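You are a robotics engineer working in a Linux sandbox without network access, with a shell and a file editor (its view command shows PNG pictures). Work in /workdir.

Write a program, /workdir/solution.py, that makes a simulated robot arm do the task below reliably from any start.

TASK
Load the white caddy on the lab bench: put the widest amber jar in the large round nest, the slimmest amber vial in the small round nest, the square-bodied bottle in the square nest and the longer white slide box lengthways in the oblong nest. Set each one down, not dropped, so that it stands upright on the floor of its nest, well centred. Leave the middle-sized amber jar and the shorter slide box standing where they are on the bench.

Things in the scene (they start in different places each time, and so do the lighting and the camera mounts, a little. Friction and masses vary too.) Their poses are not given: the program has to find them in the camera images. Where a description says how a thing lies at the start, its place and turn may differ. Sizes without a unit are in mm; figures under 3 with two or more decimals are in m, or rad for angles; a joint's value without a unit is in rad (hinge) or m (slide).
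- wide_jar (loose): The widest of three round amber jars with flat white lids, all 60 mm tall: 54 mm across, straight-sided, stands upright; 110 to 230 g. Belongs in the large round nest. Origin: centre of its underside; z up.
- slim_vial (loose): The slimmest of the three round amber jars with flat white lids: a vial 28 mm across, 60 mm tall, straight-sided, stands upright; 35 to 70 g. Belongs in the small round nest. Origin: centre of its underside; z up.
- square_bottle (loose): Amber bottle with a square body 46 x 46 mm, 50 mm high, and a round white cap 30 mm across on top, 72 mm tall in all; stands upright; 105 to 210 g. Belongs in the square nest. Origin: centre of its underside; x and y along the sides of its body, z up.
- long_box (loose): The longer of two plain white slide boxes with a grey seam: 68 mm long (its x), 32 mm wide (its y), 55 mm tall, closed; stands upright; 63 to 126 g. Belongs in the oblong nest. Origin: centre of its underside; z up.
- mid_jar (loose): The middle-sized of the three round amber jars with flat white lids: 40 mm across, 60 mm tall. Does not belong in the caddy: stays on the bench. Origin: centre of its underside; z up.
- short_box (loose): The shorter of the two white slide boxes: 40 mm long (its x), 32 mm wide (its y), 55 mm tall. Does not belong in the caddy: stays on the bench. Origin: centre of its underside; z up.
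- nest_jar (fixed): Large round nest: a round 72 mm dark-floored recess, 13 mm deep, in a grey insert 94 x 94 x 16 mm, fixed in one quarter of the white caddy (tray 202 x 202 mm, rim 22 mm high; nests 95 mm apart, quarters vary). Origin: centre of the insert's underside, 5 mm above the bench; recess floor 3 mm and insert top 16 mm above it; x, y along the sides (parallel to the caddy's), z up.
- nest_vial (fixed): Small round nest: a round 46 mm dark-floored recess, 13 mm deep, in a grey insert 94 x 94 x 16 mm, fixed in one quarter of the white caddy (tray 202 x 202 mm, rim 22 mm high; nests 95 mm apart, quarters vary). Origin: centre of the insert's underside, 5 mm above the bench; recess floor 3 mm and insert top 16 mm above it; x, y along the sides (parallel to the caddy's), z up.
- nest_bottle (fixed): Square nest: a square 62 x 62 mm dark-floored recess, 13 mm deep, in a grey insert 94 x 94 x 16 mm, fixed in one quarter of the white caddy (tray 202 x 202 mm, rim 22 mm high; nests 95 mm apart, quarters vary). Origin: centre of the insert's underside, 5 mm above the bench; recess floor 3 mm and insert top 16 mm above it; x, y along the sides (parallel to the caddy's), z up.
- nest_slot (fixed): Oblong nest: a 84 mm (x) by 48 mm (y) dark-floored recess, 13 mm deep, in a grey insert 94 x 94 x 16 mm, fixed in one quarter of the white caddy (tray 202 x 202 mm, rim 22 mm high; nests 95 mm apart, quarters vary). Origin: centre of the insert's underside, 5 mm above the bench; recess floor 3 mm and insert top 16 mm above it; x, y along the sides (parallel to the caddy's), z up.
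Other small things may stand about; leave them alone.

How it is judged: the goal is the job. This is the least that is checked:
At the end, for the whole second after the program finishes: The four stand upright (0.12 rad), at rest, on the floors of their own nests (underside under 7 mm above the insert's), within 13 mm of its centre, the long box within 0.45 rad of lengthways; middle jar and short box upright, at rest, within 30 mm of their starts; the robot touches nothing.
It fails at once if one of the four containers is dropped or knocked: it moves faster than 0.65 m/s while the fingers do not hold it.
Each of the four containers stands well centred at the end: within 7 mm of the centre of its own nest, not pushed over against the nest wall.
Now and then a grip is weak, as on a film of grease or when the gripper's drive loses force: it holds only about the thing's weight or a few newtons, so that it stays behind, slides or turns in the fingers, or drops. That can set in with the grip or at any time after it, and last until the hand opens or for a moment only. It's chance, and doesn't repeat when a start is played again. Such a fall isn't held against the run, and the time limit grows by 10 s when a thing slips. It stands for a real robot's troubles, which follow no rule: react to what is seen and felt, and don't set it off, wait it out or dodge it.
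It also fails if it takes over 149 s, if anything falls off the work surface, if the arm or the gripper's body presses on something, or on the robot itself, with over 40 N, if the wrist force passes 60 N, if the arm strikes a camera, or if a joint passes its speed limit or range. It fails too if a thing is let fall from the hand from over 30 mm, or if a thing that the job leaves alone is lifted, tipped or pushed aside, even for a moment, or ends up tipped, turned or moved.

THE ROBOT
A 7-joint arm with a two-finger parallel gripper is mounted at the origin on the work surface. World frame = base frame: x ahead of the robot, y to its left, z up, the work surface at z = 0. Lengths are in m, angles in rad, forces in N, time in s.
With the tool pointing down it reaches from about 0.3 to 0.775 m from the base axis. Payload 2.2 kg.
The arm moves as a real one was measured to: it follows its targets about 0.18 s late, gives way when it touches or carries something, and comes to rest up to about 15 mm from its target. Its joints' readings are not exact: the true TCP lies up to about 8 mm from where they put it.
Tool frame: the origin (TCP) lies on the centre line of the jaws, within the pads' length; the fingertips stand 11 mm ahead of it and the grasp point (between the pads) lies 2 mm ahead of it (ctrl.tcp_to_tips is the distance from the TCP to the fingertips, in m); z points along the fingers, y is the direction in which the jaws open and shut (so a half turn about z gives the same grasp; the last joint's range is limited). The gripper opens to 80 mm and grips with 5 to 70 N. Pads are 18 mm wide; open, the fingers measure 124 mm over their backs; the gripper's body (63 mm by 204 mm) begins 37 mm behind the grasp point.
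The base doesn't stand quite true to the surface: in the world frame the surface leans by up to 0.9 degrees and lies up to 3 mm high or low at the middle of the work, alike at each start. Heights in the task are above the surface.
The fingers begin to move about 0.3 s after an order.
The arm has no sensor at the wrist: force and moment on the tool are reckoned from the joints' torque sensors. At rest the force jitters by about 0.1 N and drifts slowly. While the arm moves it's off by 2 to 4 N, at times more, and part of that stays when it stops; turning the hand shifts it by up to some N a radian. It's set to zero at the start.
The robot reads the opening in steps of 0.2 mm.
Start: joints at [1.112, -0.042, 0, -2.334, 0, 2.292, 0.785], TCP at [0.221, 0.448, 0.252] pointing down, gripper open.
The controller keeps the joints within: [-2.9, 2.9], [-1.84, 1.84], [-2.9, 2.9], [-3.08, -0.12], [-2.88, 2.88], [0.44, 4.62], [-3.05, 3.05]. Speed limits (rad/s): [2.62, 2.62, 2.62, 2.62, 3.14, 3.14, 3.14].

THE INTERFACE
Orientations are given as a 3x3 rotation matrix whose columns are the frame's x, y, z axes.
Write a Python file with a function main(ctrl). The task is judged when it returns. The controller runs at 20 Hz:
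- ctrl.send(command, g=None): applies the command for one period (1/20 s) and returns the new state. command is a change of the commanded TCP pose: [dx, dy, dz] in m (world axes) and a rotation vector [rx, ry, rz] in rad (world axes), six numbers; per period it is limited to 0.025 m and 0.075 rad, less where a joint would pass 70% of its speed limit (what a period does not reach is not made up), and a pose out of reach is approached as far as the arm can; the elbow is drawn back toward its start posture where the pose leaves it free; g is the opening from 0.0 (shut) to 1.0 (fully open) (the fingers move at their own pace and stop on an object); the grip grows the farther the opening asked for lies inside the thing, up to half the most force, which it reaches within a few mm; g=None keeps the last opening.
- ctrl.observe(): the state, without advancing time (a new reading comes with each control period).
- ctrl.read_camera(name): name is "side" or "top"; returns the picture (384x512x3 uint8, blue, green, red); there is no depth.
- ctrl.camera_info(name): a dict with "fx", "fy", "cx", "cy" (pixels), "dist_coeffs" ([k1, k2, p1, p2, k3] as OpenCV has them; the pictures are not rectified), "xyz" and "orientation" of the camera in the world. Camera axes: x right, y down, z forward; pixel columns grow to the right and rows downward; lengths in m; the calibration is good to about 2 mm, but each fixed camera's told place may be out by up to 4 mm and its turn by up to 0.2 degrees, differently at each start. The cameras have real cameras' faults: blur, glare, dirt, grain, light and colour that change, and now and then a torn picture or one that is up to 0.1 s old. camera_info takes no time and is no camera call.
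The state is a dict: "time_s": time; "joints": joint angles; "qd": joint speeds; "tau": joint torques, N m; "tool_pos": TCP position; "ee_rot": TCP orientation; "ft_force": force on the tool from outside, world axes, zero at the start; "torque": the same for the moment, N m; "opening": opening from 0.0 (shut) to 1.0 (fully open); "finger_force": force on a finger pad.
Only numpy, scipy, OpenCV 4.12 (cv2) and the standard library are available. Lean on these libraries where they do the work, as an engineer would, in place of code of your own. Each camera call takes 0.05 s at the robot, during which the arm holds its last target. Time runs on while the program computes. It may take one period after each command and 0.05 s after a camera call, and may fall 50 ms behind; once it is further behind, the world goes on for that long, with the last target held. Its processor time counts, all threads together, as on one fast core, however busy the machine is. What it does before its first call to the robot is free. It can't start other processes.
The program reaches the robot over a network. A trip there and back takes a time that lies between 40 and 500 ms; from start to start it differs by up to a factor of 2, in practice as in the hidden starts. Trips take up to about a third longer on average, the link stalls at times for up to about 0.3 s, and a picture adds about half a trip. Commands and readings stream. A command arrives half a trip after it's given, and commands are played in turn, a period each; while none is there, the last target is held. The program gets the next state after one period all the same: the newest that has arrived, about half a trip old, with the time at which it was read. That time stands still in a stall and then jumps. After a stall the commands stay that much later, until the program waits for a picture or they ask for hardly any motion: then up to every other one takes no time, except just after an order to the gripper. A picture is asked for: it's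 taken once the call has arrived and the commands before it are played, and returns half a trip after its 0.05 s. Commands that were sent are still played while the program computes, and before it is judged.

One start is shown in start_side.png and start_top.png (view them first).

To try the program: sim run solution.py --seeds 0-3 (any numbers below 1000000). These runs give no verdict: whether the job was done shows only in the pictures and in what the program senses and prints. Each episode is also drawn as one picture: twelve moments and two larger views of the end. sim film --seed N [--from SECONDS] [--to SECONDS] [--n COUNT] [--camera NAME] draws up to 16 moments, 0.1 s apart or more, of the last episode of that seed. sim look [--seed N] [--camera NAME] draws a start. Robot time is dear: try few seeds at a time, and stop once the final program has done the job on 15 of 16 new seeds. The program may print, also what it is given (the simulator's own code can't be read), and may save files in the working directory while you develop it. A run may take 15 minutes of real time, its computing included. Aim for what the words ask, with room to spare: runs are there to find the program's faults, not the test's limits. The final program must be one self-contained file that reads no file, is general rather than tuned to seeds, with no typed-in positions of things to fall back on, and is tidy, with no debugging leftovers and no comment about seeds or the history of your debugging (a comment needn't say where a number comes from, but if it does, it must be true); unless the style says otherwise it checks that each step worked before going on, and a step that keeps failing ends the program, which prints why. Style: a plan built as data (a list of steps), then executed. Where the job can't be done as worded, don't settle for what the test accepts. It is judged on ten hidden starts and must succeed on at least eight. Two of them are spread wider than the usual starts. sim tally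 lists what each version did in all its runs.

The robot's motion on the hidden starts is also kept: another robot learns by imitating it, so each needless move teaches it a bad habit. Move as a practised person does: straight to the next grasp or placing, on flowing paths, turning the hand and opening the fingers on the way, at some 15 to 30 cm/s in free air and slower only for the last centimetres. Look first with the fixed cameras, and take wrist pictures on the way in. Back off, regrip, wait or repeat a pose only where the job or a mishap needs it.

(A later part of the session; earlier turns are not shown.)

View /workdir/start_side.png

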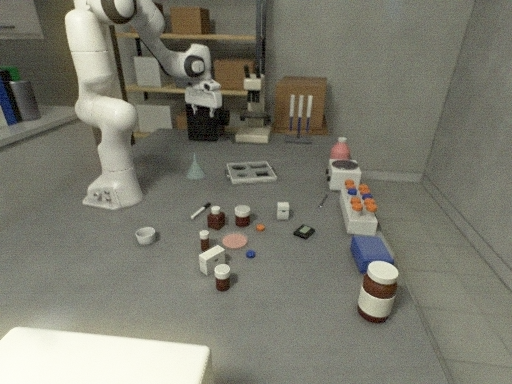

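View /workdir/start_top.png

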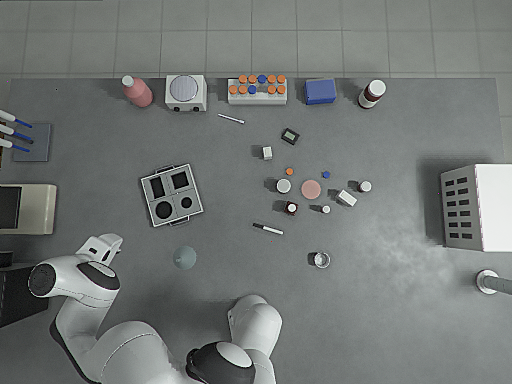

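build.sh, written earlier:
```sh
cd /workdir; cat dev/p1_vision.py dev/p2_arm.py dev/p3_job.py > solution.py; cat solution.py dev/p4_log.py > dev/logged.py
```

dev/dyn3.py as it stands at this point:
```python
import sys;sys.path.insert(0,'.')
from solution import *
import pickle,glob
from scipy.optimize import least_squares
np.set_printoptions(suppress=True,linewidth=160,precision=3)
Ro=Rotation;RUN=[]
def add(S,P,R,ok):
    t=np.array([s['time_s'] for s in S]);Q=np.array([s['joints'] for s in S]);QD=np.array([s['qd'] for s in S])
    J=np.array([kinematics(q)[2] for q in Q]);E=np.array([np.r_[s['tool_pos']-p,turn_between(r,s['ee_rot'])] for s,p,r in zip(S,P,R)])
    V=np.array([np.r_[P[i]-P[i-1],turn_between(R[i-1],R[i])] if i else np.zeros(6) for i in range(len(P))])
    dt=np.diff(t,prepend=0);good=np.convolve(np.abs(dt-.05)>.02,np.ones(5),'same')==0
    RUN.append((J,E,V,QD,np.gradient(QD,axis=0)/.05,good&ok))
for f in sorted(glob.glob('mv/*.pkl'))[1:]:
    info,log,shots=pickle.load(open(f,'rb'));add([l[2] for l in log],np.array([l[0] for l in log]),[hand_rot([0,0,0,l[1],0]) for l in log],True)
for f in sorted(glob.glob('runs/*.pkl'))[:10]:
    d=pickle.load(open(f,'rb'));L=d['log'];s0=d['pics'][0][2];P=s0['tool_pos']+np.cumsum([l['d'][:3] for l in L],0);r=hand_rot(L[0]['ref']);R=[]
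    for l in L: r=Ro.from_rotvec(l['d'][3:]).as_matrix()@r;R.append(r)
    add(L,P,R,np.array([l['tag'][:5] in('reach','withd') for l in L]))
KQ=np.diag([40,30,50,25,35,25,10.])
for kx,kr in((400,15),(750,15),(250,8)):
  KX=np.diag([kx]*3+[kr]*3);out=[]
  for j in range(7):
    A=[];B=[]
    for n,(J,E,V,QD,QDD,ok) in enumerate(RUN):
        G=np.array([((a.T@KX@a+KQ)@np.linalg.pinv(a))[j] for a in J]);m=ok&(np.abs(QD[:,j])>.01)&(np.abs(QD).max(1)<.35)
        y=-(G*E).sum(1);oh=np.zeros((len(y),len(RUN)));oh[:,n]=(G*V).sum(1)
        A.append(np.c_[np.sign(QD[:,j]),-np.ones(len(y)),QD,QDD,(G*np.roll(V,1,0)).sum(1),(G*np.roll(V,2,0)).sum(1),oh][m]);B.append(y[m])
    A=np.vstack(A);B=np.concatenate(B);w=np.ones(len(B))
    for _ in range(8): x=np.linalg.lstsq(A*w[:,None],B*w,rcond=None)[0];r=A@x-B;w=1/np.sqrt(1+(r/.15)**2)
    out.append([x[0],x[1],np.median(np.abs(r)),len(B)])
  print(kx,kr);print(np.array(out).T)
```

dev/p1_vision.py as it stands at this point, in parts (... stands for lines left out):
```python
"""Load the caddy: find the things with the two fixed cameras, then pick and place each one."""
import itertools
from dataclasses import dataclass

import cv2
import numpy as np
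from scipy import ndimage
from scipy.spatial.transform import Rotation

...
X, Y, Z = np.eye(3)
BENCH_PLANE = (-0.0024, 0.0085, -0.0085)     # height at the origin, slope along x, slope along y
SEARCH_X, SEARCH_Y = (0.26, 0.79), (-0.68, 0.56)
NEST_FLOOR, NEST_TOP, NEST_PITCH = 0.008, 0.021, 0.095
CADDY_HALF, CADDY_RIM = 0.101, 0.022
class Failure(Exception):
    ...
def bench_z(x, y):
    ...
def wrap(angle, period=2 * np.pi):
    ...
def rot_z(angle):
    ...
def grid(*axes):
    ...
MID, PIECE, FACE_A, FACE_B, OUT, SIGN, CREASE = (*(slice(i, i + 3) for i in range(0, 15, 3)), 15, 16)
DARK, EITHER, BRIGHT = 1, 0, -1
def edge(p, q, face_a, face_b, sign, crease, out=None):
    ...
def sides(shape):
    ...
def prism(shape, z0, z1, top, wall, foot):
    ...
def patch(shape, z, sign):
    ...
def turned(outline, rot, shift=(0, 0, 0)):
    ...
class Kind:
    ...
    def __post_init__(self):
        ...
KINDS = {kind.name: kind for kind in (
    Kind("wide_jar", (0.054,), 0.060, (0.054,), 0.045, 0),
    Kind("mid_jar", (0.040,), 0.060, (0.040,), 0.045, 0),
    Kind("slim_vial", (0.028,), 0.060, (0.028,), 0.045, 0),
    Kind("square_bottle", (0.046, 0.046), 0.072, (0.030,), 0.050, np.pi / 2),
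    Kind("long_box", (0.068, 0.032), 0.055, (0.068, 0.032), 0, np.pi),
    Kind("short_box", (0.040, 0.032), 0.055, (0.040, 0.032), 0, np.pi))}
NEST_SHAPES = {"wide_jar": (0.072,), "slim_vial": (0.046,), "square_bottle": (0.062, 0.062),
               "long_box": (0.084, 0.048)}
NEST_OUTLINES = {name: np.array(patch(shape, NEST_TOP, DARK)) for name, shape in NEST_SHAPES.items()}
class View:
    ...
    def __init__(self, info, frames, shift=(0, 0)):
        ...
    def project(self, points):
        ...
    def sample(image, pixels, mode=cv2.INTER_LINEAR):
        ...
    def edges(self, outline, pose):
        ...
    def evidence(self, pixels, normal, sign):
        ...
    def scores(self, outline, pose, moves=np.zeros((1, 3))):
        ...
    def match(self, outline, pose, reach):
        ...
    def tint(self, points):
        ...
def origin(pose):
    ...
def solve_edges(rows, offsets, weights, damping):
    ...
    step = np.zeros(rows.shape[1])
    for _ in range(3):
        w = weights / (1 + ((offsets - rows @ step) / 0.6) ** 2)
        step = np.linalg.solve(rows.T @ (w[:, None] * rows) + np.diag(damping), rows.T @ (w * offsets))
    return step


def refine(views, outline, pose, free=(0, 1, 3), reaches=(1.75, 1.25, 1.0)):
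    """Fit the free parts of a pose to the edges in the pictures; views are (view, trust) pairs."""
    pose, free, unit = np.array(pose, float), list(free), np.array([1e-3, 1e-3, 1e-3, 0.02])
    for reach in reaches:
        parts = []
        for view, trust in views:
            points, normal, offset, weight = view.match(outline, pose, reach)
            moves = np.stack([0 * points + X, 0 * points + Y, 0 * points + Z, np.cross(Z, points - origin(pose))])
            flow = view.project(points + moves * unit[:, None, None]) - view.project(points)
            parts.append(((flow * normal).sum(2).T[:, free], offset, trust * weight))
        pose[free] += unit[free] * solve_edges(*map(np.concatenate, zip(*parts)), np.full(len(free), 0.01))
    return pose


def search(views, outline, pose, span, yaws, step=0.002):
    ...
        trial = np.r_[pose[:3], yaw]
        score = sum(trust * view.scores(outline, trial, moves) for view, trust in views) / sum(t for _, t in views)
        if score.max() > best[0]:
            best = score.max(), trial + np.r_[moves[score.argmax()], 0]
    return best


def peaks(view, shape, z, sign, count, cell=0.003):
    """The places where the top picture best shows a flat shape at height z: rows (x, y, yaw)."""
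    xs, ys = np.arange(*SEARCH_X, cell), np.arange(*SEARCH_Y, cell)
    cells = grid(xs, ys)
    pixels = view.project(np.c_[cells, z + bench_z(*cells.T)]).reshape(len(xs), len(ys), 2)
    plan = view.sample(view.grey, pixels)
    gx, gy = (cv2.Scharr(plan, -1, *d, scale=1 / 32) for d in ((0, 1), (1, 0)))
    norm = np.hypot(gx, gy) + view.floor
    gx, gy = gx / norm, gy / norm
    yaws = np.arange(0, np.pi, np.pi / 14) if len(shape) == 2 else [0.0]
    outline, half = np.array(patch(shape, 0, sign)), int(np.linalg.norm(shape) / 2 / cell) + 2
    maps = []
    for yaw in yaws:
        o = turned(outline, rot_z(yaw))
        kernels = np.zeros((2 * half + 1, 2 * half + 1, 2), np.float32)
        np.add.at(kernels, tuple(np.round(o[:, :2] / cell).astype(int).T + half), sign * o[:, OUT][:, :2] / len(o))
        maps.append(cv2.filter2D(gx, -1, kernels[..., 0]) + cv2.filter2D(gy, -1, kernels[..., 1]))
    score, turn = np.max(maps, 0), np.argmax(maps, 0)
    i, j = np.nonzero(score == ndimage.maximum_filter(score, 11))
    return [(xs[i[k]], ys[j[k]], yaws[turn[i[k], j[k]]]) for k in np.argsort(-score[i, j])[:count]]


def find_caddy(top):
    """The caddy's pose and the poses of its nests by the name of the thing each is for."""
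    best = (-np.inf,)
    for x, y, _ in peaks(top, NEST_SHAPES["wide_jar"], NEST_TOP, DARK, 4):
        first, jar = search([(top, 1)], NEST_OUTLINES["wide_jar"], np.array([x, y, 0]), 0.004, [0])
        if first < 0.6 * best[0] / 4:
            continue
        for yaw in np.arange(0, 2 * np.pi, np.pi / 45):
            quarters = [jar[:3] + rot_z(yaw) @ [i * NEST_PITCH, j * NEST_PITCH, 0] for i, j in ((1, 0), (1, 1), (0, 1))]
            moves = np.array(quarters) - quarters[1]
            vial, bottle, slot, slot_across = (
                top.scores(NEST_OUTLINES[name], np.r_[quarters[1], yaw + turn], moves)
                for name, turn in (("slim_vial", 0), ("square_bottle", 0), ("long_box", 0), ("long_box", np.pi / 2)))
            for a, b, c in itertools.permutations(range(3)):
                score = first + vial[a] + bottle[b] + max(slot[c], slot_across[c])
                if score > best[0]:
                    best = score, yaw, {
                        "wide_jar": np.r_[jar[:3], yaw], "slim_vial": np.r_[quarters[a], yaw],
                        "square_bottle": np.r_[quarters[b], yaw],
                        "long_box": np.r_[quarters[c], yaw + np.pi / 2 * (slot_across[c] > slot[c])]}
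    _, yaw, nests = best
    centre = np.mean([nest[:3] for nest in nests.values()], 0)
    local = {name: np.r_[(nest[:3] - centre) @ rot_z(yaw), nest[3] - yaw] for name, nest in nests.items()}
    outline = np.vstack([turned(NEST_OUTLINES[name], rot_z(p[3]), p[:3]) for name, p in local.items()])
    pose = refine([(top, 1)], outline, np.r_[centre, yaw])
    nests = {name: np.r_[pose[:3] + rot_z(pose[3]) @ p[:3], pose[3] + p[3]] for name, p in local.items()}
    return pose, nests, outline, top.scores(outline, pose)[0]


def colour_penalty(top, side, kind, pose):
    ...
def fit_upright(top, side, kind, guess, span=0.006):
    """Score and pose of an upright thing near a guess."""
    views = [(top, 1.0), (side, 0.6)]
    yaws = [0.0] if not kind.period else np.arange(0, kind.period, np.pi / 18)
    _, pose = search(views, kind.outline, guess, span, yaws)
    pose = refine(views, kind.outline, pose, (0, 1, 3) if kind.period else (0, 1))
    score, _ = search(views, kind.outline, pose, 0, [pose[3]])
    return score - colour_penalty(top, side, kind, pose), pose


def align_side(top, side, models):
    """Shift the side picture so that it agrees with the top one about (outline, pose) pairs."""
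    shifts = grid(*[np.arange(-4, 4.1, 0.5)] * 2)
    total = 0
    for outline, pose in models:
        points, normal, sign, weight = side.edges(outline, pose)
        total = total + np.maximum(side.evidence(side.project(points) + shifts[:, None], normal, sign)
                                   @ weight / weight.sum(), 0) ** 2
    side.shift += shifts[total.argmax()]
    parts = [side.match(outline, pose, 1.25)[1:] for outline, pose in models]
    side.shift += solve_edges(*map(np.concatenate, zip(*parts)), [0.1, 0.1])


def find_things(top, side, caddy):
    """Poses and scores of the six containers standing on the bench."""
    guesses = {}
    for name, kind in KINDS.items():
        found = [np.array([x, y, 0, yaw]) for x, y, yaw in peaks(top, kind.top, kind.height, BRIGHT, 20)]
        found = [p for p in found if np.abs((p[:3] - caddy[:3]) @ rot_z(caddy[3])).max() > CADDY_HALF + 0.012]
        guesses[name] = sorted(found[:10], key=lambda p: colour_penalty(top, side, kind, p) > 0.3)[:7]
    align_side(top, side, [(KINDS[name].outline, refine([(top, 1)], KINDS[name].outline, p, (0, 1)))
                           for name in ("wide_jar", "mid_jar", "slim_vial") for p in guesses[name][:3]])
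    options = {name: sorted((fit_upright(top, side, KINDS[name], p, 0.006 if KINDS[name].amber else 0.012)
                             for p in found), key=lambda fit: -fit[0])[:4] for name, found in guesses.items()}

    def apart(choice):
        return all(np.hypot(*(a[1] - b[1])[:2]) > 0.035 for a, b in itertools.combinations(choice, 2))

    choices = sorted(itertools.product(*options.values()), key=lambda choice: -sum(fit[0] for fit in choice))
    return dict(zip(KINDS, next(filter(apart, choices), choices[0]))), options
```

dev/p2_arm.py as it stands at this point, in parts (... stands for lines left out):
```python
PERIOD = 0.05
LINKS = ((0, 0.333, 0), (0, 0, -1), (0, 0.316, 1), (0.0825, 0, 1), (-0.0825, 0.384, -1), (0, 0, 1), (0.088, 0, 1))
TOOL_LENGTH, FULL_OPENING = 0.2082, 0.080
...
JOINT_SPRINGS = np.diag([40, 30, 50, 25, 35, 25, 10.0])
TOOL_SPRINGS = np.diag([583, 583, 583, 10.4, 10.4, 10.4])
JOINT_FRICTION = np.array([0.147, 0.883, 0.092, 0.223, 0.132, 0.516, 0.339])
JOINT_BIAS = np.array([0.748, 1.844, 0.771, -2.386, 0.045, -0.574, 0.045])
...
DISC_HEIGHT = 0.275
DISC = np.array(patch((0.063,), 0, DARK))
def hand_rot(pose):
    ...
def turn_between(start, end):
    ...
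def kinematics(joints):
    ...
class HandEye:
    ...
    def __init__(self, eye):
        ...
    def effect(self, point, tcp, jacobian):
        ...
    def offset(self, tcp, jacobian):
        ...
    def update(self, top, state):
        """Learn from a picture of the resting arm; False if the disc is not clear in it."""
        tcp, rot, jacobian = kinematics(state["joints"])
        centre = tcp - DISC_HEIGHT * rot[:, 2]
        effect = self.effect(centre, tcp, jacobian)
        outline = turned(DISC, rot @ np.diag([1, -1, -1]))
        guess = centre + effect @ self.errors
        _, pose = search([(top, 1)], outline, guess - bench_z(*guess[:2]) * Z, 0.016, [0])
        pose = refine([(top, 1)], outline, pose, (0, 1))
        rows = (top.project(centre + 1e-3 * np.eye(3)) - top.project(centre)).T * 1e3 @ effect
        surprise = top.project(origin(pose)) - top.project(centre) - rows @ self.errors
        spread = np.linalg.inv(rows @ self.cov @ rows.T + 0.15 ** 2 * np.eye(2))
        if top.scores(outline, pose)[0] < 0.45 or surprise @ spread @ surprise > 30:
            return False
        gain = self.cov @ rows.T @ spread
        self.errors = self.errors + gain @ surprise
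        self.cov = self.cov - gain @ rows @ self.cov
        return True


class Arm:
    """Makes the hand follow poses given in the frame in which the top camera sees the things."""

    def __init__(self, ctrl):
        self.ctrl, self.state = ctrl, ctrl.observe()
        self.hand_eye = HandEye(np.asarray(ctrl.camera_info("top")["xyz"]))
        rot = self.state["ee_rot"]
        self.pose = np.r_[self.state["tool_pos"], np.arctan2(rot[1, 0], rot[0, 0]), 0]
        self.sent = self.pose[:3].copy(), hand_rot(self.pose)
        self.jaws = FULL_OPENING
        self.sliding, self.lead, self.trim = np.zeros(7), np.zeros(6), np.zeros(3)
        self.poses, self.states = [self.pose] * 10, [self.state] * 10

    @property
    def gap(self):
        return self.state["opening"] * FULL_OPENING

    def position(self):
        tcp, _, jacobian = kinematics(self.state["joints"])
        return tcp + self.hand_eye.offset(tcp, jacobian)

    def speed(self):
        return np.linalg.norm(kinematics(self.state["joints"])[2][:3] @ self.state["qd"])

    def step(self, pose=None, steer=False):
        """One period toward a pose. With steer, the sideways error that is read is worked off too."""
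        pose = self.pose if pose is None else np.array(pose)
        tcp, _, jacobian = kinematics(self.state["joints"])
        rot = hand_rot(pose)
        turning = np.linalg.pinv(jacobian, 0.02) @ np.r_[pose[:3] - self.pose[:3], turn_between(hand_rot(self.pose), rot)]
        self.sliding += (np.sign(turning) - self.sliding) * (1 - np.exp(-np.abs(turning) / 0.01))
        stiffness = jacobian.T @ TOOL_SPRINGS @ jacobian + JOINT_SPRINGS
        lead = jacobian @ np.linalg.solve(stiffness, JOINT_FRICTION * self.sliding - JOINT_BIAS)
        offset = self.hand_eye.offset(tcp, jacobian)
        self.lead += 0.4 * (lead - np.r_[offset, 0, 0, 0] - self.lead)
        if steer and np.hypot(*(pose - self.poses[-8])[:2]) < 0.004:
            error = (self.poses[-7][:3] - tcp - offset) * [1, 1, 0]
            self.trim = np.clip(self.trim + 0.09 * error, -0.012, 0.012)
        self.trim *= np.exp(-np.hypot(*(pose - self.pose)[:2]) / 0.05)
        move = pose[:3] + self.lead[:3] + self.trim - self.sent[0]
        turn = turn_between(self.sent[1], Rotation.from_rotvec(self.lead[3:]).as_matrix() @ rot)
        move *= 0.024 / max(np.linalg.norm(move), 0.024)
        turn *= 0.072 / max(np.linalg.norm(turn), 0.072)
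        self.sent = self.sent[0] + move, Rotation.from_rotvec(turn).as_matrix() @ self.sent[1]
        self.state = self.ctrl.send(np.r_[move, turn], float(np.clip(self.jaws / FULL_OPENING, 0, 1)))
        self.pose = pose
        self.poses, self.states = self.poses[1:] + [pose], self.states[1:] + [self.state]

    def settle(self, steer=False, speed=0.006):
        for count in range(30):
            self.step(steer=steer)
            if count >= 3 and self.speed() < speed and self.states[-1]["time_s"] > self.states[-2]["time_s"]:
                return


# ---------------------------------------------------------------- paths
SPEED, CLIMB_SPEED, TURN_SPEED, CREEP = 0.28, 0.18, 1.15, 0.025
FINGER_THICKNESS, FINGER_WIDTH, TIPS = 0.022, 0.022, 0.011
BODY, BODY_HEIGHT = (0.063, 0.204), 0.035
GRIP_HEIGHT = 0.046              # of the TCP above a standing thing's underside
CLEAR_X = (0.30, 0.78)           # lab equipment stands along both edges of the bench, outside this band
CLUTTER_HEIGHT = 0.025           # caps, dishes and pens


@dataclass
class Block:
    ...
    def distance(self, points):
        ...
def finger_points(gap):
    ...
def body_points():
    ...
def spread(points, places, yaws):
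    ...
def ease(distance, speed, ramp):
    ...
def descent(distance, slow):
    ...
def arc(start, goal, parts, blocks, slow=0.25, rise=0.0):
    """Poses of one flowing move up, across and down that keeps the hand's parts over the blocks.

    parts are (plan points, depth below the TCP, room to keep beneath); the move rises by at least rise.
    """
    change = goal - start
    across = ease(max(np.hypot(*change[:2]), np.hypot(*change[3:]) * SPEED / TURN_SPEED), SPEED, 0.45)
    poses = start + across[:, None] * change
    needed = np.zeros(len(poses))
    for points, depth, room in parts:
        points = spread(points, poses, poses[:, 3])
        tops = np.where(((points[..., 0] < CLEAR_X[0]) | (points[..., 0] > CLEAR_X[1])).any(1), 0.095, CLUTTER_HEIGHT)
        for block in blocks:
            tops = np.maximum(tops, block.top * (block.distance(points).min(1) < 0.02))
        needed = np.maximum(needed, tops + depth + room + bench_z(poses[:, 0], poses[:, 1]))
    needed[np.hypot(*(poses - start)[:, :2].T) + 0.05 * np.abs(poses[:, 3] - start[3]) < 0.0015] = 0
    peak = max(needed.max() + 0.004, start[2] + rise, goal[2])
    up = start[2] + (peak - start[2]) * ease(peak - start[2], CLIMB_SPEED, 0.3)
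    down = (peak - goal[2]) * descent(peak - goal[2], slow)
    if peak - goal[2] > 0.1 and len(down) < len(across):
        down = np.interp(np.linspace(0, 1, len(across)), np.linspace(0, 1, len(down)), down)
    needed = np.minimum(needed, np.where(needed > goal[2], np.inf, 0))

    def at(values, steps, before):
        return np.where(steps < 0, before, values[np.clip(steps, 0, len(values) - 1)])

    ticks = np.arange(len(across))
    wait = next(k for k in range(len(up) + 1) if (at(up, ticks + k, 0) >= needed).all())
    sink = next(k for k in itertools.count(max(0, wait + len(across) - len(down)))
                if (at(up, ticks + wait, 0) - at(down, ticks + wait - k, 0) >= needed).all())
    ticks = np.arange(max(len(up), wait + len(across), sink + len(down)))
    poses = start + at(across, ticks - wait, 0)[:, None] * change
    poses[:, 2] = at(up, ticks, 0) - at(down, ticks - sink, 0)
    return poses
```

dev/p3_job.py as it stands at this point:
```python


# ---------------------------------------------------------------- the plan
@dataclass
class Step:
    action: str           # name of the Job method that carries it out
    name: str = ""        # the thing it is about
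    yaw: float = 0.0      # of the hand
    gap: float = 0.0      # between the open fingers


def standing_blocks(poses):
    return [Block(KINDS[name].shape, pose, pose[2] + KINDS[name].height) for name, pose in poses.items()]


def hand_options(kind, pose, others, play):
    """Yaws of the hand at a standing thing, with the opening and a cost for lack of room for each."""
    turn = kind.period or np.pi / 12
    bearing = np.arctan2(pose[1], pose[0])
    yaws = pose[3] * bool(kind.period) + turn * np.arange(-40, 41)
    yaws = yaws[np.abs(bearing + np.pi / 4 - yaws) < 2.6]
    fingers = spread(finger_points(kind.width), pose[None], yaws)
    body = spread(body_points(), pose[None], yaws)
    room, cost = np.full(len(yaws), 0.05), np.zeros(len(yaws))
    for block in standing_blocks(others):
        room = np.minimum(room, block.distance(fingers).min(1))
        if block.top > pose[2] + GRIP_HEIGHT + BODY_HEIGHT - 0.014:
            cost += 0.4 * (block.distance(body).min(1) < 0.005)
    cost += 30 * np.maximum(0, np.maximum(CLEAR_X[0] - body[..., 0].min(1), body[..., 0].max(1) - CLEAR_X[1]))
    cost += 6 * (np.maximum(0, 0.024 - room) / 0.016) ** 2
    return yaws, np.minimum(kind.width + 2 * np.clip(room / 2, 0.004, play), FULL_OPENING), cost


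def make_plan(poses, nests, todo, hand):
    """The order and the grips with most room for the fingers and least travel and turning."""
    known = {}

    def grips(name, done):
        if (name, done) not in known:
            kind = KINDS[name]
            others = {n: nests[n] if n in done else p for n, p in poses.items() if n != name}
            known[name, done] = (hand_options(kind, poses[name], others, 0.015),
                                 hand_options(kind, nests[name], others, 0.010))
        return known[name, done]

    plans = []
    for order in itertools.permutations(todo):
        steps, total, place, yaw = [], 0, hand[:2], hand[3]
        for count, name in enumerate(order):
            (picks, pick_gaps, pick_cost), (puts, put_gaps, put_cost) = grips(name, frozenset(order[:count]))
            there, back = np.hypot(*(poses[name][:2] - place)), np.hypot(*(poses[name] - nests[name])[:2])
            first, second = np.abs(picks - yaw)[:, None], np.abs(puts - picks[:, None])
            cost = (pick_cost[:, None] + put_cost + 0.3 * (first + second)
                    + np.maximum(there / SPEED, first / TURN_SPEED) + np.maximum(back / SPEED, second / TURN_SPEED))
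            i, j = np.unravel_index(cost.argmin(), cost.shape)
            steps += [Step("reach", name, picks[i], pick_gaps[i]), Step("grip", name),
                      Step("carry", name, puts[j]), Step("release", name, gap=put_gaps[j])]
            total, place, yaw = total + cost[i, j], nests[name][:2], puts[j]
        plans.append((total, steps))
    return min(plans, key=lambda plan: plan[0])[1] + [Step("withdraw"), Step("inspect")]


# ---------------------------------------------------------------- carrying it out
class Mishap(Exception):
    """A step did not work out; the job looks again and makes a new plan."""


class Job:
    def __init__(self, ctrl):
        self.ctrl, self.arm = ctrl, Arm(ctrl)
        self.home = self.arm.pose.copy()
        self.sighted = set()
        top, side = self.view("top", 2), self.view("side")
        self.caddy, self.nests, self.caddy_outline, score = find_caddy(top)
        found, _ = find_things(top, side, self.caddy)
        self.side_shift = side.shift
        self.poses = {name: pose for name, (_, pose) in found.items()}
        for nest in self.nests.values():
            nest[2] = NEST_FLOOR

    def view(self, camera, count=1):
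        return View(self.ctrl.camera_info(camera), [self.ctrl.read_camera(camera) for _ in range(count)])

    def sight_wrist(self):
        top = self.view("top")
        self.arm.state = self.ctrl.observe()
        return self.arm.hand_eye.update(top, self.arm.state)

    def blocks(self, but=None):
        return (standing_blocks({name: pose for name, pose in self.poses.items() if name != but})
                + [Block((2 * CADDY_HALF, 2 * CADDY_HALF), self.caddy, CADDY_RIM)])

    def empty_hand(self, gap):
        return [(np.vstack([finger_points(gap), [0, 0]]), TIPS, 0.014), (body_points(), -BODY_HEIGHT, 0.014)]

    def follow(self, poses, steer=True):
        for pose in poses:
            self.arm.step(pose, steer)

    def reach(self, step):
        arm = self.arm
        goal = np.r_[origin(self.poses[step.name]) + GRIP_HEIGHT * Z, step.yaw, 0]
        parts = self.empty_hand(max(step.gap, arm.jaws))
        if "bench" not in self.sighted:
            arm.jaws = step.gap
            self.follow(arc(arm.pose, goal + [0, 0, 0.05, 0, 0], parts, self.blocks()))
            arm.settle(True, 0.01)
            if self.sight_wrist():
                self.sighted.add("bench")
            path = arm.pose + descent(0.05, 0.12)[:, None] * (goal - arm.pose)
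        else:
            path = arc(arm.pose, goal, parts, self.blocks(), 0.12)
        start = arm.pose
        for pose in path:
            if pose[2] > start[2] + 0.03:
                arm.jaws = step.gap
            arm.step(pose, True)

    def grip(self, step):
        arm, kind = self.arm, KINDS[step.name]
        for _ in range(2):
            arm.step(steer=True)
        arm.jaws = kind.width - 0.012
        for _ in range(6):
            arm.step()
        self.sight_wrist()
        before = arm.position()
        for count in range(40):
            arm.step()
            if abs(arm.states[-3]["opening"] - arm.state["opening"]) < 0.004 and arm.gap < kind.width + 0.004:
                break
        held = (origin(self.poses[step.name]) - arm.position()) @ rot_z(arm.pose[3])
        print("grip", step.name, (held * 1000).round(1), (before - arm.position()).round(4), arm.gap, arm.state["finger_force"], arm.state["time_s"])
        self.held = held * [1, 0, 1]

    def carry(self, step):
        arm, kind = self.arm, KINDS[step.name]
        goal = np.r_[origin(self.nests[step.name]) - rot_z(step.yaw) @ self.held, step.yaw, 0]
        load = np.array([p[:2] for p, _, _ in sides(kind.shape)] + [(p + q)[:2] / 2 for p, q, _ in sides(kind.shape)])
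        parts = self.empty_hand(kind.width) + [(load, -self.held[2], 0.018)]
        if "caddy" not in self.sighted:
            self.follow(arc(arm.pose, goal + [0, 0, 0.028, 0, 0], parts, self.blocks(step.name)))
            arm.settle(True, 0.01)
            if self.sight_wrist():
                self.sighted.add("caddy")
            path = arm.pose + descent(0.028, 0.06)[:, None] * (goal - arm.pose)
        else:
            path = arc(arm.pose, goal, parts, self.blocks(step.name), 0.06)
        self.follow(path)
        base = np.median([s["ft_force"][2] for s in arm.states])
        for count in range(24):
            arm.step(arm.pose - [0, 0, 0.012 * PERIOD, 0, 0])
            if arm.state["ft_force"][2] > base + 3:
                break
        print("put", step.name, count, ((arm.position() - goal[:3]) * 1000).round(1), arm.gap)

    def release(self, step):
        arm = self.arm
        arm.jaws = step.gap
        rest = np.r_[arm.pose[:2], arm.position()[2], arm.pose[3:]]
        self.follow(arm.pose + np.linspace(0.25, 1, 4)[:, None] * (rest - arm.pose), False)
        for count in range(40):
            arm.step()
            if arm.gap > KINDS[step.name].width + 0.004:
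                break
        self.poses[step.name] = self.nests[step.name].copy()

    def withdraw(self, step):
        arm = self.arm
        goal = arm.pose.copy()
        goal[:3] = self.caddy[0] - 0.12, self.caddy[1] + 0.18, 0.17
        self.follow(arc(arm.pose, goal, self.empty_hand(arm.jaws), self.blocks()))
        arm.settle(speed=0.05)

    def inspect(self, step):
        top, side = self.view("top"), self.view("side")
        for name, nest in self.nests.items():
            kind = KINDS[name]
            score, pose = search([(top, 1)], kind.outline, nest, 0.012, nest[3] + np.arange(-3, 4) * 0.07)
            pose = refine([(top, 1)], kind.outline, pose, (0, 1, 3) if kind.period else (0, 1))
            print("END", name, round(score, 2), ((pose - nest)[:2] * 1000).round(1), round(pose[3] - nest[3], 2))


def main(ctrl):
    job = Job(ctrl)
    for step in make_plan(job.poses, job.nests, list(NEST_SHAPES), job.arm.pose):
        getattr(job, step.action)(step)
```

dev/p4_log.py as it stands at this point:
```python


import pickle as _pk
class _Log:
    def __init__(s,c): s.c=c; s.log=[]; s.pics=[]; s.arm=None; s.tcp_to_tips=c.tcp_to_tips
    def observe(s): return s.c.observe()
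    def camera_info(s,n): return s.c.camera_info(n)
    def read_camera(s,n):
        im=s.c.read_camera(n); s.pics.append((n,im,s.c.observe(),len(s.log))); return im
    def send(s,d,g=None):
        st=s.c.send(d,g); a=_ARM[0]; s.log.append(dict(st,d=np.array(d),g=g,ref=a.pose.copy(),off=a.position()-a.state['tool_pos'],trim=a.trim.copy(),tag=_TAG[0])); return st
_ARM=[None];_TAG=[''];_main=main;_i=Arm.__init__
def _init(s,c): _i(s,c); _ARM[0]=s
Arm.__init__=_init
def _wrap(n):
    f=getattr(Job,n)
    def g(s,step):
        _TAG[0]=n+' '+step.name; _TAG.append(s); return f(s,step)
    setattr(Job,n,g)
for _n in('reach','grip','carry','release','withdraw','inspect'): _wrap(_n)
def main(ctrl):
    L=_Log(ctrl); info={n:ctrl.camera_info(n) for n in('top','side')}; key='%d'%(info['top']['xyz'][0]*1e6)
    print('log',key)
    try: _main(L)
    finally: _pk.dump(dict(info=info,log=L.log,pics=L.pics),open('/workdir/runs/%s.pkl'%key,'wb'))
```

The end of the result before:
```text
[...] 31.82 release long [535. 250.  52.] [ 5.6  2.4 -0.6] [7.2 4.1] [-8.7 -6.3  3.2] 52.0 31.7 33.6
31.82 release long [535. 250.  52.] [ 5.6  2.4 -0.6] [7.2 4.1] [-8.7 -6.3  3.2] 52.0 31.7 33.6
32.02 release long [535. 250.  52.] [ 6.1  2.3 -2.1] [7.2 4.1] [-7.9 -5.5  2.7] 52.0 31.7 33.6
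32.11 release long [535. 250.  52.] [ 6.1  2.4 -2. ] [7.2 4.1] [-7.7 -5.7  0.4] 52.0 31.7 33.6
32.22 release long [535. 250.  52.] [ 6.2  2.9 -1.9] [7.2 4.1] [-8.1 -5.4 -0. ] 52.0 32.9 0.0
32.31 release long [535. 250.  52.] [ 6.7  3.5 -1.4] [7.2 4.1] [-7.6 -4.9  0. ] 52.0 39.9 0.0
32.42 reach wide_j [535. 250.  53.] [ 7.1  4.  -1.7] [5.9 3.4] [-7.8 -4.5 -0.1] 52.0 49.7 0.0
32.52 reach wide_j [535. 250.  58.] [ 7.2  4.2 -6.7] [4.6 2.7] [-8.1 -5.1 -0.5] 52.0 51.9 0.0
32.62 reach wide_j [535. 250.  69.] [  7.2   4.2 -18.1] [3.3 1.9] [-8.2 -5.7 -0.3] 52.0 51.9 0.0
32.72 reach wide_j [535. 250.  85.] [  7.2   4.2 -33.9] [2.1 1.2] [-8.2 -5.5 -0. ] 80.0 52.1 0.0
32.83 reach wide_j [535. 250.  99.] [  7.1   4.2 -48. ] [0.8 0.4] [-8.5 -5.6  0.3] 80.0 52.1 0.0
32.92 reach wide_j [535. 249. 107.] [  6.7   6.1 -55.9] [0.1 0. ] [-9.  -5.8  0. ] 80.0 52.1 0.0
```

```bash
cd /workdir; sed -i 's/for kx,kr in .*/for kx,kr in ((250,8),(150,8),(150,3),(250,3),(70,2),(0,0)):/; s/np.median(np.abs(r)),len/np.median(np.abs(r))\/x[0],len/' dev/dyn3.py; OPENBLAS_NUM_THREADS=1 python3 dev/dyn3.py
```

```text
400 15
[[   0.306    1.037    0.202    1.247    0.304    0.634    0.462]
 [   0.565    1.143    0.34    -0.759    0.059   -0.249    0.05 ]
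 [   0.598    0.195    1.783    0.141    0.31     0.116    0.09 ]
 [1160.     702.    1079.     568.     417.     598.     636.   ]]
750 15
[[   0.406    1.416    0.111    1.942    0.339    0.65     0.462]
 [   0.929    1.982    0.649   -1.202    0.068   -0.62     0.05 ]
 [   0.796    0.294    4.522    0.177    0.308    0.21     0.09 ]
 [1160.     702.    1079.     568.     417.     598.     636.   ]]
250 8
[[   0.269    0.895    0.18     0.994    0.263    0.547    0.348]
 [   0.408    0.813    0.21    -0.475    0.043   -0.105    0.05 ]
 [   0.667    0.145    1.434    0.112    0.286    0.092    0.103]
 [1160.     702.    1079.     568.     417.     598.     636.   ]]
```

```bash
cd /workdir; sed -i 's/^for kx,kr in.*/for kx,kr in ((150,8),(150,3),(250,3),(70,2),(0,0)):/' dev/dyn3.py; OPENBLAS_NUM_THREADS=1 python3 dev/dyn3.py
```

```text
150 8
[[   0.215    0.791    0.214    0.77     0.25     0.564    0.348]
 [   0.285    0.592    0.11    -0.325    0.028   -0.025    0.05 ]
 [   0.691    0.14     1.092    0.118    0.288    0.091    0.103]
 [1160.     702.    1079.     568.     417.     598.     636.   ]]
150 3
[[   0.262    0.754    0.163    0.761    0.233    0.502    0.267]
 [   0.303    0.565    0.122   -0.319    0.019   -0.006    0.051]
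 [   0.688    0.143    1.298    0.134    0.26     0.108    0.141]
 [1160.     702.    1079.     568.     417.     598.     636.   ]]
250 3
[[   0.318    0.861    0.141    0.998    0.267    0.485    0.267]
 [   0.424    0.788    0.222   -0.461    0.023   -0.088    0.051]
 [   0.67     0.151    1.714    0.114    0.242    0.11     0.141]
 [1160.     702.    1079.     568.     417.     598.     636.   ]]
70 2
[[   0.219    0.675    0.177    0.582    0.244    0.498    0.251]
 [   0.201    0.356    0.042   -0.207    0.001    0.066    0.053]
 [   0.775    0.134    1.034    0.179    0.268    0.124    0.157]
 [1160.     702.    1079.     568.     417.     598.     636.   ]]
0 0
[[   0.177    0.597    0.174    0.439    0.254    0.477    0.218]
 [   0.115    0.186   -0.032   -0.098   -0.017    0.137    0.054]
 [   0.903    0.148    0.894    0.239    0.268    0.154    0.191]
 [1160.     702.    1079.     568.     417.     598.     636.   ]]
```

```bash
cd /workdir; python3 - <<'E'
import re
p='dev/p1_vision.py';s=open(p).read()
a=s.index('def refine(');b=s.index('def peaks(')
s=s[:a]+'''def refine(sights, pose, free=(0, 1, 3), reaches=(1.75, 1.25, 1.0)):
    """Fit the free parts of a pose to the edges in the pictures; sights are (view, outline, trust)."""
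    pose, free, unit = np.array(pose, float), list(free), np.array([1e-3, 1e-3, 1e-3, 0.02])
    for reach in reaches:
        parts = []
        for view, outline, trust in sights:
            points, normal, offset, weight = view.match(outline, pose, reach)
            moves = np.stack([0 * points + X, 0 * points + Y, 0 * points + Z, np.cross(Z, points - origin(pose))])
            flow = view.project(points + moves * unit[:, None, None]) - view.project(points)
            parts.append(((flow * normal).sum(2).T[:, free], offset, trust * weight))
        pose[free] += unit[free] * solve_edges(*map(np.concatenate, zip(*parts)), np.full(len(free), 0.01))
    return pose


def search(sights, pose, span, yaws, step=0.002):
    """Best score and pose on a grid around a pose."""
    axis = np.arange(-span, span + 1e-6, step)
    moves, best = grid(axis, axis, [0]), (-np.inf, None)
    for yaw in yaws:
        trial = np.r_[pose[:3], yaw]
        score = np.average([view.scores(outline, trial, moves) for view, outline, _ in sights], 0,
                           [trust for _, _, trust in sights])
        if score.max() > best[0]:
            best = score.max(), trial + np.r_[moves[score.argmax()], 0]
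    return best


def fit(sights, pose, span, yaws):
    """Score and pose after a search and a refinement; a single yaw is kept as it is."""
    _, pose = search(sights, pose, span, yaws)
    pose = refine(sights, pose, (0, 1, 3) if len(yaws) > 1 else (0, 1))
    return search(sights, pose, 0, [pose[3]])


'''+s[b:]
s=s.replace('search([(top, 1)], NEST_OUTLINES["wide_jar"], ','search([(top, NEST_OUTLINES["wide_jar"], 1)], ')
s=s.replace('refine([(top, 1)], outline, np.r_','refine([(top, outline, 1)], np.r_')
s=s.replace('refine([(top, 1)], KINDS[name].outline, p, (0, 1))','refine([(top, KINDS[name].outline, 1)], p, (0, 1))')
a=s.index('    views = [(top, 1.0), (side, 0.6)]');b=s.index('    return score - colour')
s=s[:a]+'''    yaws = np.arange(0, kind.period, np.pi / 18) if kind.period else [0.0]
    score, pose = fit([(top, kind.outline, 1.0), (side, kind.outline, 0.6)], guess, span, yaws)
'''+s[b:]
s=s.replace('''def align_side(top, side, models):''','''def fit_nested(top, side, kind, nest):
    """Score and pose of a thing in its nest, by the edges that the nest neither hides nor mimics."""
    showing = kind.outline[kind.outline[:, MID][:, 2] > NEST_TOP - NEST_FLOOR + 0.004]
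    yaws = nest[3] + 0.06 * np.arange(-4, 5) if kind.period else [nest[3]]
    return fit([(top, showing[showing[:, SIGN] != DARK], 1.0), (side, showing, 0.6)], nest, 0.012, yaws)


def align_side(side, models):''').replace("align_side(top, side, [","align_side(side, [").replace("key=lambda fit: -fit[0]","key=lambda option: -option[0]").replace("sum(fit[0] for fit in choice)","sum(score for score, _ in choice)")
open(p,'w').write(s)

p='dev/p2_arm.py';s=open(p).read()
s=re.sub(r'TOOL_SPRINGS = .*','TOOL_SPRINGS = np.diag([250, 250, 250, 8, 8, 8.0])',s)
s=re.sub(r'JOINT_FRICTION = .*','JOINT_FRICTION = np.array([0.23, 0.7, 0.15, 0.85, 0.22, 0.46, 0.3])',s)
s=re.sub(r'JOINT_BIAS = .*','JOINT_BIAS = np.array([0.41, 0.81, 0.21, -0.48, 0.04, -0.1, 0.05])',s)
s=s.replace('''        _, pose = search([(top, 1)], outline, guess - bench_z(*guess[:2]) * Z, 0.016, [0])
        pose = refine([(top, 1)], outline, pose, (0, 1))
''','''        score, pose = fit([(top, outline, 1)], guess - bench_z(*guess[:2]) * Z, 0.016, [0])
''').replace('if top.scores(outline, pose)[0] < 0.45 or','if score < 0.45 or')
a=s.index('class Arm:');b=s.index('# ---------------------------------------------------------------- paths')
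s=s[:a]+'''class Arm:
    """Makes the hand follow poses given in the frame in which the top camera sees the things."""

    def __init__(self, ctrl):
        self.ctrl, self.state = ctrl, ctrl.observe()
        self.hand_eye = HandEye(np.asarray(ctrl.camera_info("top")["xyz"]))
        rot = self.state["ee_rot"]
        self.pose = np.r_[self.state["tool_pos"], np.arctan2(rot[1, 0], rot[0, 0]), 0]
        self.sent = self.pose[:3].copy(), hand_rot(self.pose)
        self.jaws = FULL_OPENING
        self.sliding, self.lead, self.trim = np.zeros(7), np.zeros(6), np.zeros(3)
        self.lag = 7          # periods from a command to the reading that shows it
        self.past = deque([(self.pose, self.pose[:3])] * 30, 30)     # poses, and aims in the readings' frame
        self.states = deque([self.state] * 30, 30)

    @property
    def gap(self):
        return self.state["opening"] * FULL_OPENING

    def position(self):
        tcp, _, jacobian = kinematics(self.state["joints"])
        return tcp + self.hand_eye.offset(tcp, jacobian)

    def velocity(self):
        return kinematics(self.state["joints"])[2][:3] @ self.state["qd"]

    def miss(self):
        """How far the hand is beside the pose asked for."""
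        return np.hypot(*(self.position() - self.pose[:3])[:2])

    def step(self, pose=None, steer=False):
        """One period toward a pose. With steer, the sideways error that is read is worked off too."""
        pose = self.pose if pose is None else np.array(pose)
        tcp, _, jacobian = kinematics(self.state["joints"])
        rot, offset = hand_rot(pose), self.hand_eye.offset(tcp, jacobian)
        twist = np.r_[pose[:3] - self.pose[:3], turn_between(hand_rot(self.pose), rot)]
        turning = np.linalg.pinv(jacobian, 0.02) @ twist
        self.sliding[[0, 2]] *= 0.88          # the elbow's drift keeps these two joints from sticking
        self.sliding += (np.sign(turning) - self.sliding) * (1 - np.exp(-np.abs(turning) / 0.006))
        stiffness = jacobian.T @ TOOL_SPRINGS @ jacobian + JOINT_SPRINGS
        lead = jacobian @ np.linalg.solve(stiffness, JOINT_FRICTION * self.sliding - JOINT_BIAS)
        self.lead += 0.4 * (lead - np.r_[offset, 0, 0, 0] - self.lead)
        if np.linalg.norm(jacobian[:3] @ self.state["qd"]) > 0.1:
            self.lag = int(np.clip(30 - np.argmin([np.linalg.norm(aim - tcp) for _, aim in self.past]), 4, 20))
        if steer and np.hypot(*(pose - self.past[-self.lag - 4][0])[:2]) < 0.002:
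            astray = (tcp - self.past[-self.lag - 2][1]) * [1, 1, 0]
            self.trim = np.clip(self.trim - 0.25 * (astray + self.trim), -0.012, 0.012)
        self.trim *= np.exp(-np.hypot(*twist[:2]) / 0.05)
        move = pose[:3] + self.lead[:3] + self.trim - self.sent[0]
        turn = turn_between(self.sent[1], Rotation.from_rotvec(self.lead[3:]).as_matrix() @ rot)
        move *= 0.024 / max(np.linalg.norm(move), 0.024)
        turn *= 0.072 / max(np.linalg.norm(turn), 0.072)
        self.sent = self.sent[0] + move, Rotation.from_rotvec(turn).as_matrix() @ self.sent[1]
        self.state = self.ctrl.send(np.r_[move, turn], float(np.clip(self.jaws / FULL_OPENING, 0, 1)))
        self.pose = pose
        self.past.append((pose, pose[:3] - offset + self.trim))
        self.states.append(self.state)


'''+s[b:]
s=s.replace('''    needed = np.minimum(needed, np.where(needed > goal[2], np.inf, 0))
''','')
s=s.replace('''    peak = max(needed.max() + 0.004''','''    needed[np.hypot(*(poses - goal)[:, :2].T) + 0.05 * np.abs(poses[:, 3] - goal[3]) < 1e-6] = goal[2] - 1e-6
    peak = max(needed.max() + 0.004''') if 0 else s
s=s.replace("SPEED, 0.45)","SPEED, 0.6)")
open(p,'w').write(s)
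p='dev/p1_vision.py';s=open(p).read();s=s.replace("from dataclasses","from collections import deque\nfrom dataclasses");open(p,'w').write(s)
E
python3 - <<'E'
p='/workdir/dev/p3_job.py';s=open(p).read()
a=s.index('class Mishap')
s=s[:a]+'''class Mishap(Exception):
    """A step did not work out; the job looks again and makes a new plan."""


class Job:
    def __init__(self, ctrl):
        self.ctrl, self.arm = ctrl, Arm(ctrl)
        self.home = self.arm.pose.copy()
        self.sighted = set()
        self.load = None
        top, side = self.view("top", 2), self.view("side")
        self.caddy, self.nests, outline, score = find_caddy(top)
        found, _ = find_things(top, side, self.caddy)
        self.bench_shift = side.shift.copy()
        align_side(side, [(outline, self.caddy)])
        self.caddy_shift = side.shift.copy()
        self.poses = {name: pose for name, (_, pose) in found.items()}
        self.todo = list(self.nests)
        for nest in self.nests.values():
            nest[2] = NEST_FLOOR

    def view(self, camera, count=1):
        return View(self.ctrl.camera_info(camera), [self.ctrl.read_camera(camera) for _ in range(count)])

    def sight_wrist(self):
        top = self.view("top")
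        self.arm.state = self.ctrl.observe()
        return self.arm.hand_eye.update(top, self.arm.state)

    def blocks(self, but=None):
        return (standing_blocks({name: pose for name, pose in self.poses.items() if name != but})
                + [Block((2 * CADDY_HALF, 2 * CADDY_HALF), self.caddy, CADDY_RIM)])

    def empty_hand(self, gap):
        return [(np.vstack([finger_points(gap), [0, 0]]), TIPS, 0.016), (body_points(), -BODY_HEIGHT, 0.014)]

    def tick(self, pose=None, steer=True):
        self.arm.step(pose, steer)
        if self.load and self.arm.gap < KINDS[self.load].width - 0.005:
            raise Mishap(f"{self.load} slipped out of the fingers")

    def follow(self, poses, steer=True):
        for pose in poses:
            self.tick(pose, steer)

    def pause_to_sight(self, area):
        for _ in range(8):
            self.tick()
        if self.sight_wrist():
            self.sighted.add(area)

    def reach(self, step):
        arm = self.arm
        goal = np.r_[origin(self.poses[step.name]) + GRIP_HEIGHT * Z, step.yaw, 0]
        parts = self.empty_hand(max(step.gap, arm.jaws))
        start = arm.pose
        if "bench" not in self.sighted:
            arm.jaws = step.gap
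            self.follow(arc(arm.pose, goal + [0, 0, 0.05, 0, 0], parts, self.blocks()))
            self.pause_to_sight("bench")
            path = arm.pose + descent(0.05, 0.1)[:, None] * (goal - arm.pose)
        else:
            path = arc(arm.pose, goal, parts, self.blocks(), 0.1)
        for pose in path:
            if pose[2] > start[2] + 0.03 or np.hypot(*(pose - start)[:2]) > 0.02:
                arm.jaws = step.gap
            self.tick(pose)

    def grip(self, step):
        arm, kind = self.arm, KINDS[step.name]
        self.follow([arm.pose] * 2)
        arm.jaws = kind.width - 0.012
        self.follow([arm.pose] * 6, False)
        self.sight_wrist()
        for count in range(40):
            arm.step()
            if abs(arm.states[-2]["opening"] - arm.state["opening"]) < 0.02 and arm.state["finger_force"] > 1:
                break
        held = (origin(self.poses[step.name]) - arm.position()) @ rot_z(arm.pose[3])
        print("grip", step.name, (held * 1000).round(1), round(arm.gap, 4), round(arm.state["finger_force"]), arm.state["time_s"], arm.lag)
        self.held = held * [1, 0, 1]
        self.load = step.name

    def carry(self, step):
        arm, kind = self.arm, KINDS[step.name]
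        goal = np.r_[origin(self.nests[step.name]) - rot_z(step.yaw) @ self.held, step.yaw, 0]
        load = np.array([p[:2] for p, _, _ in sides(kind.shape)] + [(p + q)[:2] / 2 for p, q, _ in sides(kind.shape)])
        parts = self.empty_hand(kind.width) + [(load, -self.held[2], 0.018)]
        low = goal + [0, 0, 0.004, 0, 0]
        if "caddy" not in self.sighted:
            self.follow(arc(arm.pose, low + [0, 0, 0.024, 0, 0], parts, self.blocks(step.name)))
            self.pause_to_sight("caddy")
            path = arm.pose + descent(0.024, 0.04)[:, None] * (low - arm.pose)
        else:
            path = arc(arm.pose, low, parts, self.blocks(step.name), 0.04)
        self.follow(path)
        for wait in range(30):
            if arm.miss() < 0.0025:
                break
            self.tick()
        for count in range(50):
            self.tick(arm.pose - [0, 0, 0.014 * PERIOD, 0, 0], count < 6)
            new, old = arm.states[-1], arm.states[-4]
            due = arm.past[-arm.lag][0][2]
            if arm.position()[2] > due + 0.002 and old["tool_pos"][2] - new["tool_pos"][2] < 0.004 * (new["time_s"] - old["time_s"]):
                break
        print("put", step.name, wait, count, ((arm.position() - goal[:3]) * 1000).round(1), round(arm.gap, 4), arm.lag)

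    def release(self, step):
        arm = self.arm
        self.load = None
        arm.jaws = step.gap
        rest = np.r_[arm.pose[:2], arm.position()[2] - 0.002, arm.pose[3:]]
        self.follow(arm.pose + np.linspace(0.2, 1, 5)[:, None] * (rest - arm.pose), False)
        for count in range(40):
            arm.step()
            if arm.gap > KINDS[step.name].width + 0.002:
                break
        self.poses[step.name] = self.nests[step.name].copy()
        self.todo.remove(step.name)

    def withdraw(self, step):
        arm = self.arm
        goal = arm.pose.copy()
        goal[:3] = 0.36, self.caddy[1] + 0.18, 0.18
        self.follow(arc(arm.pose, goal, self.empty_hand(arm.jaws), self.blocks()))

    def inspect(self, step):
        top, side = self.view("top"), self.view("side")
        side.shift = self.caddy_shift
        for name, nest in self.nests.items():
            score, pose = fit_nested(top, side, KINDS[name], nest)
            print("END", name, round(score, 2), ((pose - nest)[:2] * 1000).round(1), round(pose[3] - nest[3], 2))

    def recover(self):
        arm = self.arm
        name, self.load = self.load, None
        velocity = arm.pose - arm.past[-2][0]
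        self.follow(arm.pose + np.cumsum(np.linspace(1, 0, 6))[:, None] * velocity * [1, 1, 0, 1, 0])
        goal = arm.pose.copy()
        goal[:3] = 0.35, arm.pose[1] + 0.2, 0.2
        self.follow(arc(arm.pose, goal, self.empty_hand(arm.jaws), self.blocks()))
        self.follow([arm.pose] * 6)
        top, side = self.view("top", 2), self.view("side")
        side.shift = self.bench_shift
        kind = KINDS[name]
        score, pose = max((fit_upright(top, side, kind, np.array([x, y, 0, 0]), 0.01) for x, y, _ in peaks(top, kind.top, kind.height, BRIGHT, 10)), key=lambda o: o[0])
        print("refound", score, pose - self.poses[name])
        if score < 0.38:
            raise Failure("lost")
        self.poses[name] = pose


def main(ctrl):
    job = Job(ctrl)
    for _ in range(3):
        try:
            for step in make_plan(job.poses, job.nests, job.todo, job.arm.pose):
                getattr(job, step.action)(step)
            return
        except Mishap as e:
            print(e, job.arm.state["time_s"])
            job.recover()
'''
open(p,'w').write(s)
p='/workdir/dev/p4_log.py';s=open(p).read()
s=s.replace("    finally: _pk","""    except Exception as e:
        import traceback; traceback.print_exc(); print(repr(e))
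    finally:
        w=[(l['time_s'],l['tag'],round(l['finger_force'],1)) for l in L.log if l['tag'][:5]=='carry' and 0<l['finger_force']<25]
        if w: print('WEAK',len(w),w[0],w[-1])
        _pk""")
open(p,'w').write(s)
E
rm runs/*; sh dev/build.sh; sim run dev/logged.py --seeds 0-3
```

```text
seed 0: ran (46.07 s, 0.91 s of it while the program computed)
  peaks (forces smoothed over 0.04 s; joint_speed as a share of its limit): {'wrist_N': 12.32, 'joint_speed': 0.31}
  printed:
    log 336028
    grip square_bottle [  0.7  -0.4 -44.5] 0.0458 35 7.9 8
    put square_bottle 0 18 [ 2.6  0.3 -2.2] 0.0458 8
    grip slim_vial [ -0.5   1.4 -45.5] 0.0273 35 17.8333 8
    put slim_vial 2 20 [ 1.8  0.3 -2.6] 0.0273 7
    grip long_box [ -0.5   1.2 -46. ] 0.0317 35 28.0083 11
    put long_box 7 21 [ 1.5  0.2 -1.5] 0.0317 12
    grip wide_jar [  1.2  -0.3 -46.1] 0.0531 35 38.2583 12
    put wide_jar 0 15 [ 2.1  1.  -0.8] 0.0531 7
    END wide_jar 0.29 [ 2.5 -1.3] 0.0
    END slim_vial 0.45 [ 0.1 -4.1] 0.0
    END square_bottle 0.59 [-1.4  0. ] 0.16
    END long_box 0.54 [ 2.2 -2.1] -0.05
seed 1: ran (44.23 s, 0.89 s of it while the program computed)
  peaks (forces smoothed over 0.04 s; joint_speed as a share of its limit): {'wrist_N': 10.48, 'joint_speed': 0.33}
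  printed:
    log 320846
    grip wide_jar [ -0.2   1.2 -47.1] 0.0531 35 6.3583 7
    put wide_jar 0 12 [-1.  -0.2  0.3] 0.0531 5
    grip long_box [ -1.1   1.  -45.2] 0.0317 35 16.95 6
    put long_box 0 17 [ 0.8 -0.8 -2.6] 0.0317 6
    grip square_bottle [ -1.   -0.6 -46. ] 0.0458 35 27.2417 8
    put square_bottle 0 15 [ 0.7 -0.1 -1. ] 0.0458 7
    grip slim_vial [ -2.3   0.3 -46.9] 0.027 35 36.4 8
    put slim_vial 0 15 [ 0.7 -0.2 -0.5] 0.027 7
    END wide_jar 0.51 [-6.3  0.3] 0.0
    END slim_vial 0.46 [-0.6  0.4] 0.0
    END square_bottle 0.55 [1.  2.4] -0.07
    END long_box 0.59 [-2.2 -1.6] -0.02
seed 2: ran (45.11 s, 0.99 s of it while the program computed)
  peaks (forces smoothed over 0.04 s; joint_speed as a share of its limit): {'wrist_N': 7.59, 'joint_speed': 0.31}
  printed:
    log 330502
    grip wide_jar [  0.6   0.1 -44.1] 0.0531 35 7.5833 8
    put wide_jar 0 18 [-0.8 -0.9 -1.3] 0.0531 9
    grip long_box [ -1.2   0.3 -45.3] 0.0317 35 17.8167 8
    put long_box 2 17 [ 1.2  0.2 -0.7] 0.0317 9
    grip square_bottle [ -0.2  -1.9 -45.3] 0.0463 34 26.9583 10
    put square_bottle 1 16 [ 2.4  0.8 -1.5] 0.0463 7
    grip slim_vial [  0.8  -0.5 -46.5] 0.027 35 35.8583 13
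    put slim_vial 3 19 [ 1.5 -0.2 -1. ] 0.0273 11
    END wide_jar 0.72 [-7.3 -4.5] 0.0
    END slim_vial 0.58 [-1.3 -6.3] 0.0
    END square_bottle 0.63 [ 3.3 -0.1] 0.15
    END long_box 0.54 [-1.6 -1.2] -0.05
seed 3: ran (44.84 s, 0.65 s of it while the program computed)
  peaks (forces smoothed over 0.04 s; joint_speed as a share of its limit): {'wrist_N': 10.97, 'joint_speed': 0.69}
  printed:
    log 343754
    grip wide_jar [  0.7  -1.5 -48.3] 0.0531 35 7.6583 10
    put wide_jar 0 15 [-1.  -0.2 -0.2] 0.0531 8
    grip square_bottle [ -0.4  -1.9 -46.3] 0.0455 35 18.875 12
    put square_bottle 4 18 [ 1.6  0.6 -1.9] 0.0455 7
    grip long_box [ -1.7  -0.3 -46.8] 0.0317 35 28.4583 8
    put long_box 2 16 [ 0.4  0.5 -1.3] 0.0317 7
    grip slim_vial [ -1.1  -2.6 -47. ] 0.027 35 36.9833 9
    put slim_vial 0 15 [ 0.6  0.4 -0.3] 0.027 7
    END wide_jar 0.66 [-4.2 -2.1] 0.0
    END slim_vial 0.57 [-0.1 -1.2] 0.0
    END square_bottle 0.71 [1.4 0.7] -0.21
    END long_box 0.57 [-5.7  0.3] -0.04
seed 0 drawn, picture: /workdir/pics/film_27_0.png
seed 1 drawn, picture: /workdir/pics/film_27_1.png
seed 2 drawn, picture: /workdir/pics/film_27_2.png
seed 3 drawn, picture: /workdir/pics/film_27_3.png
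4 run
```

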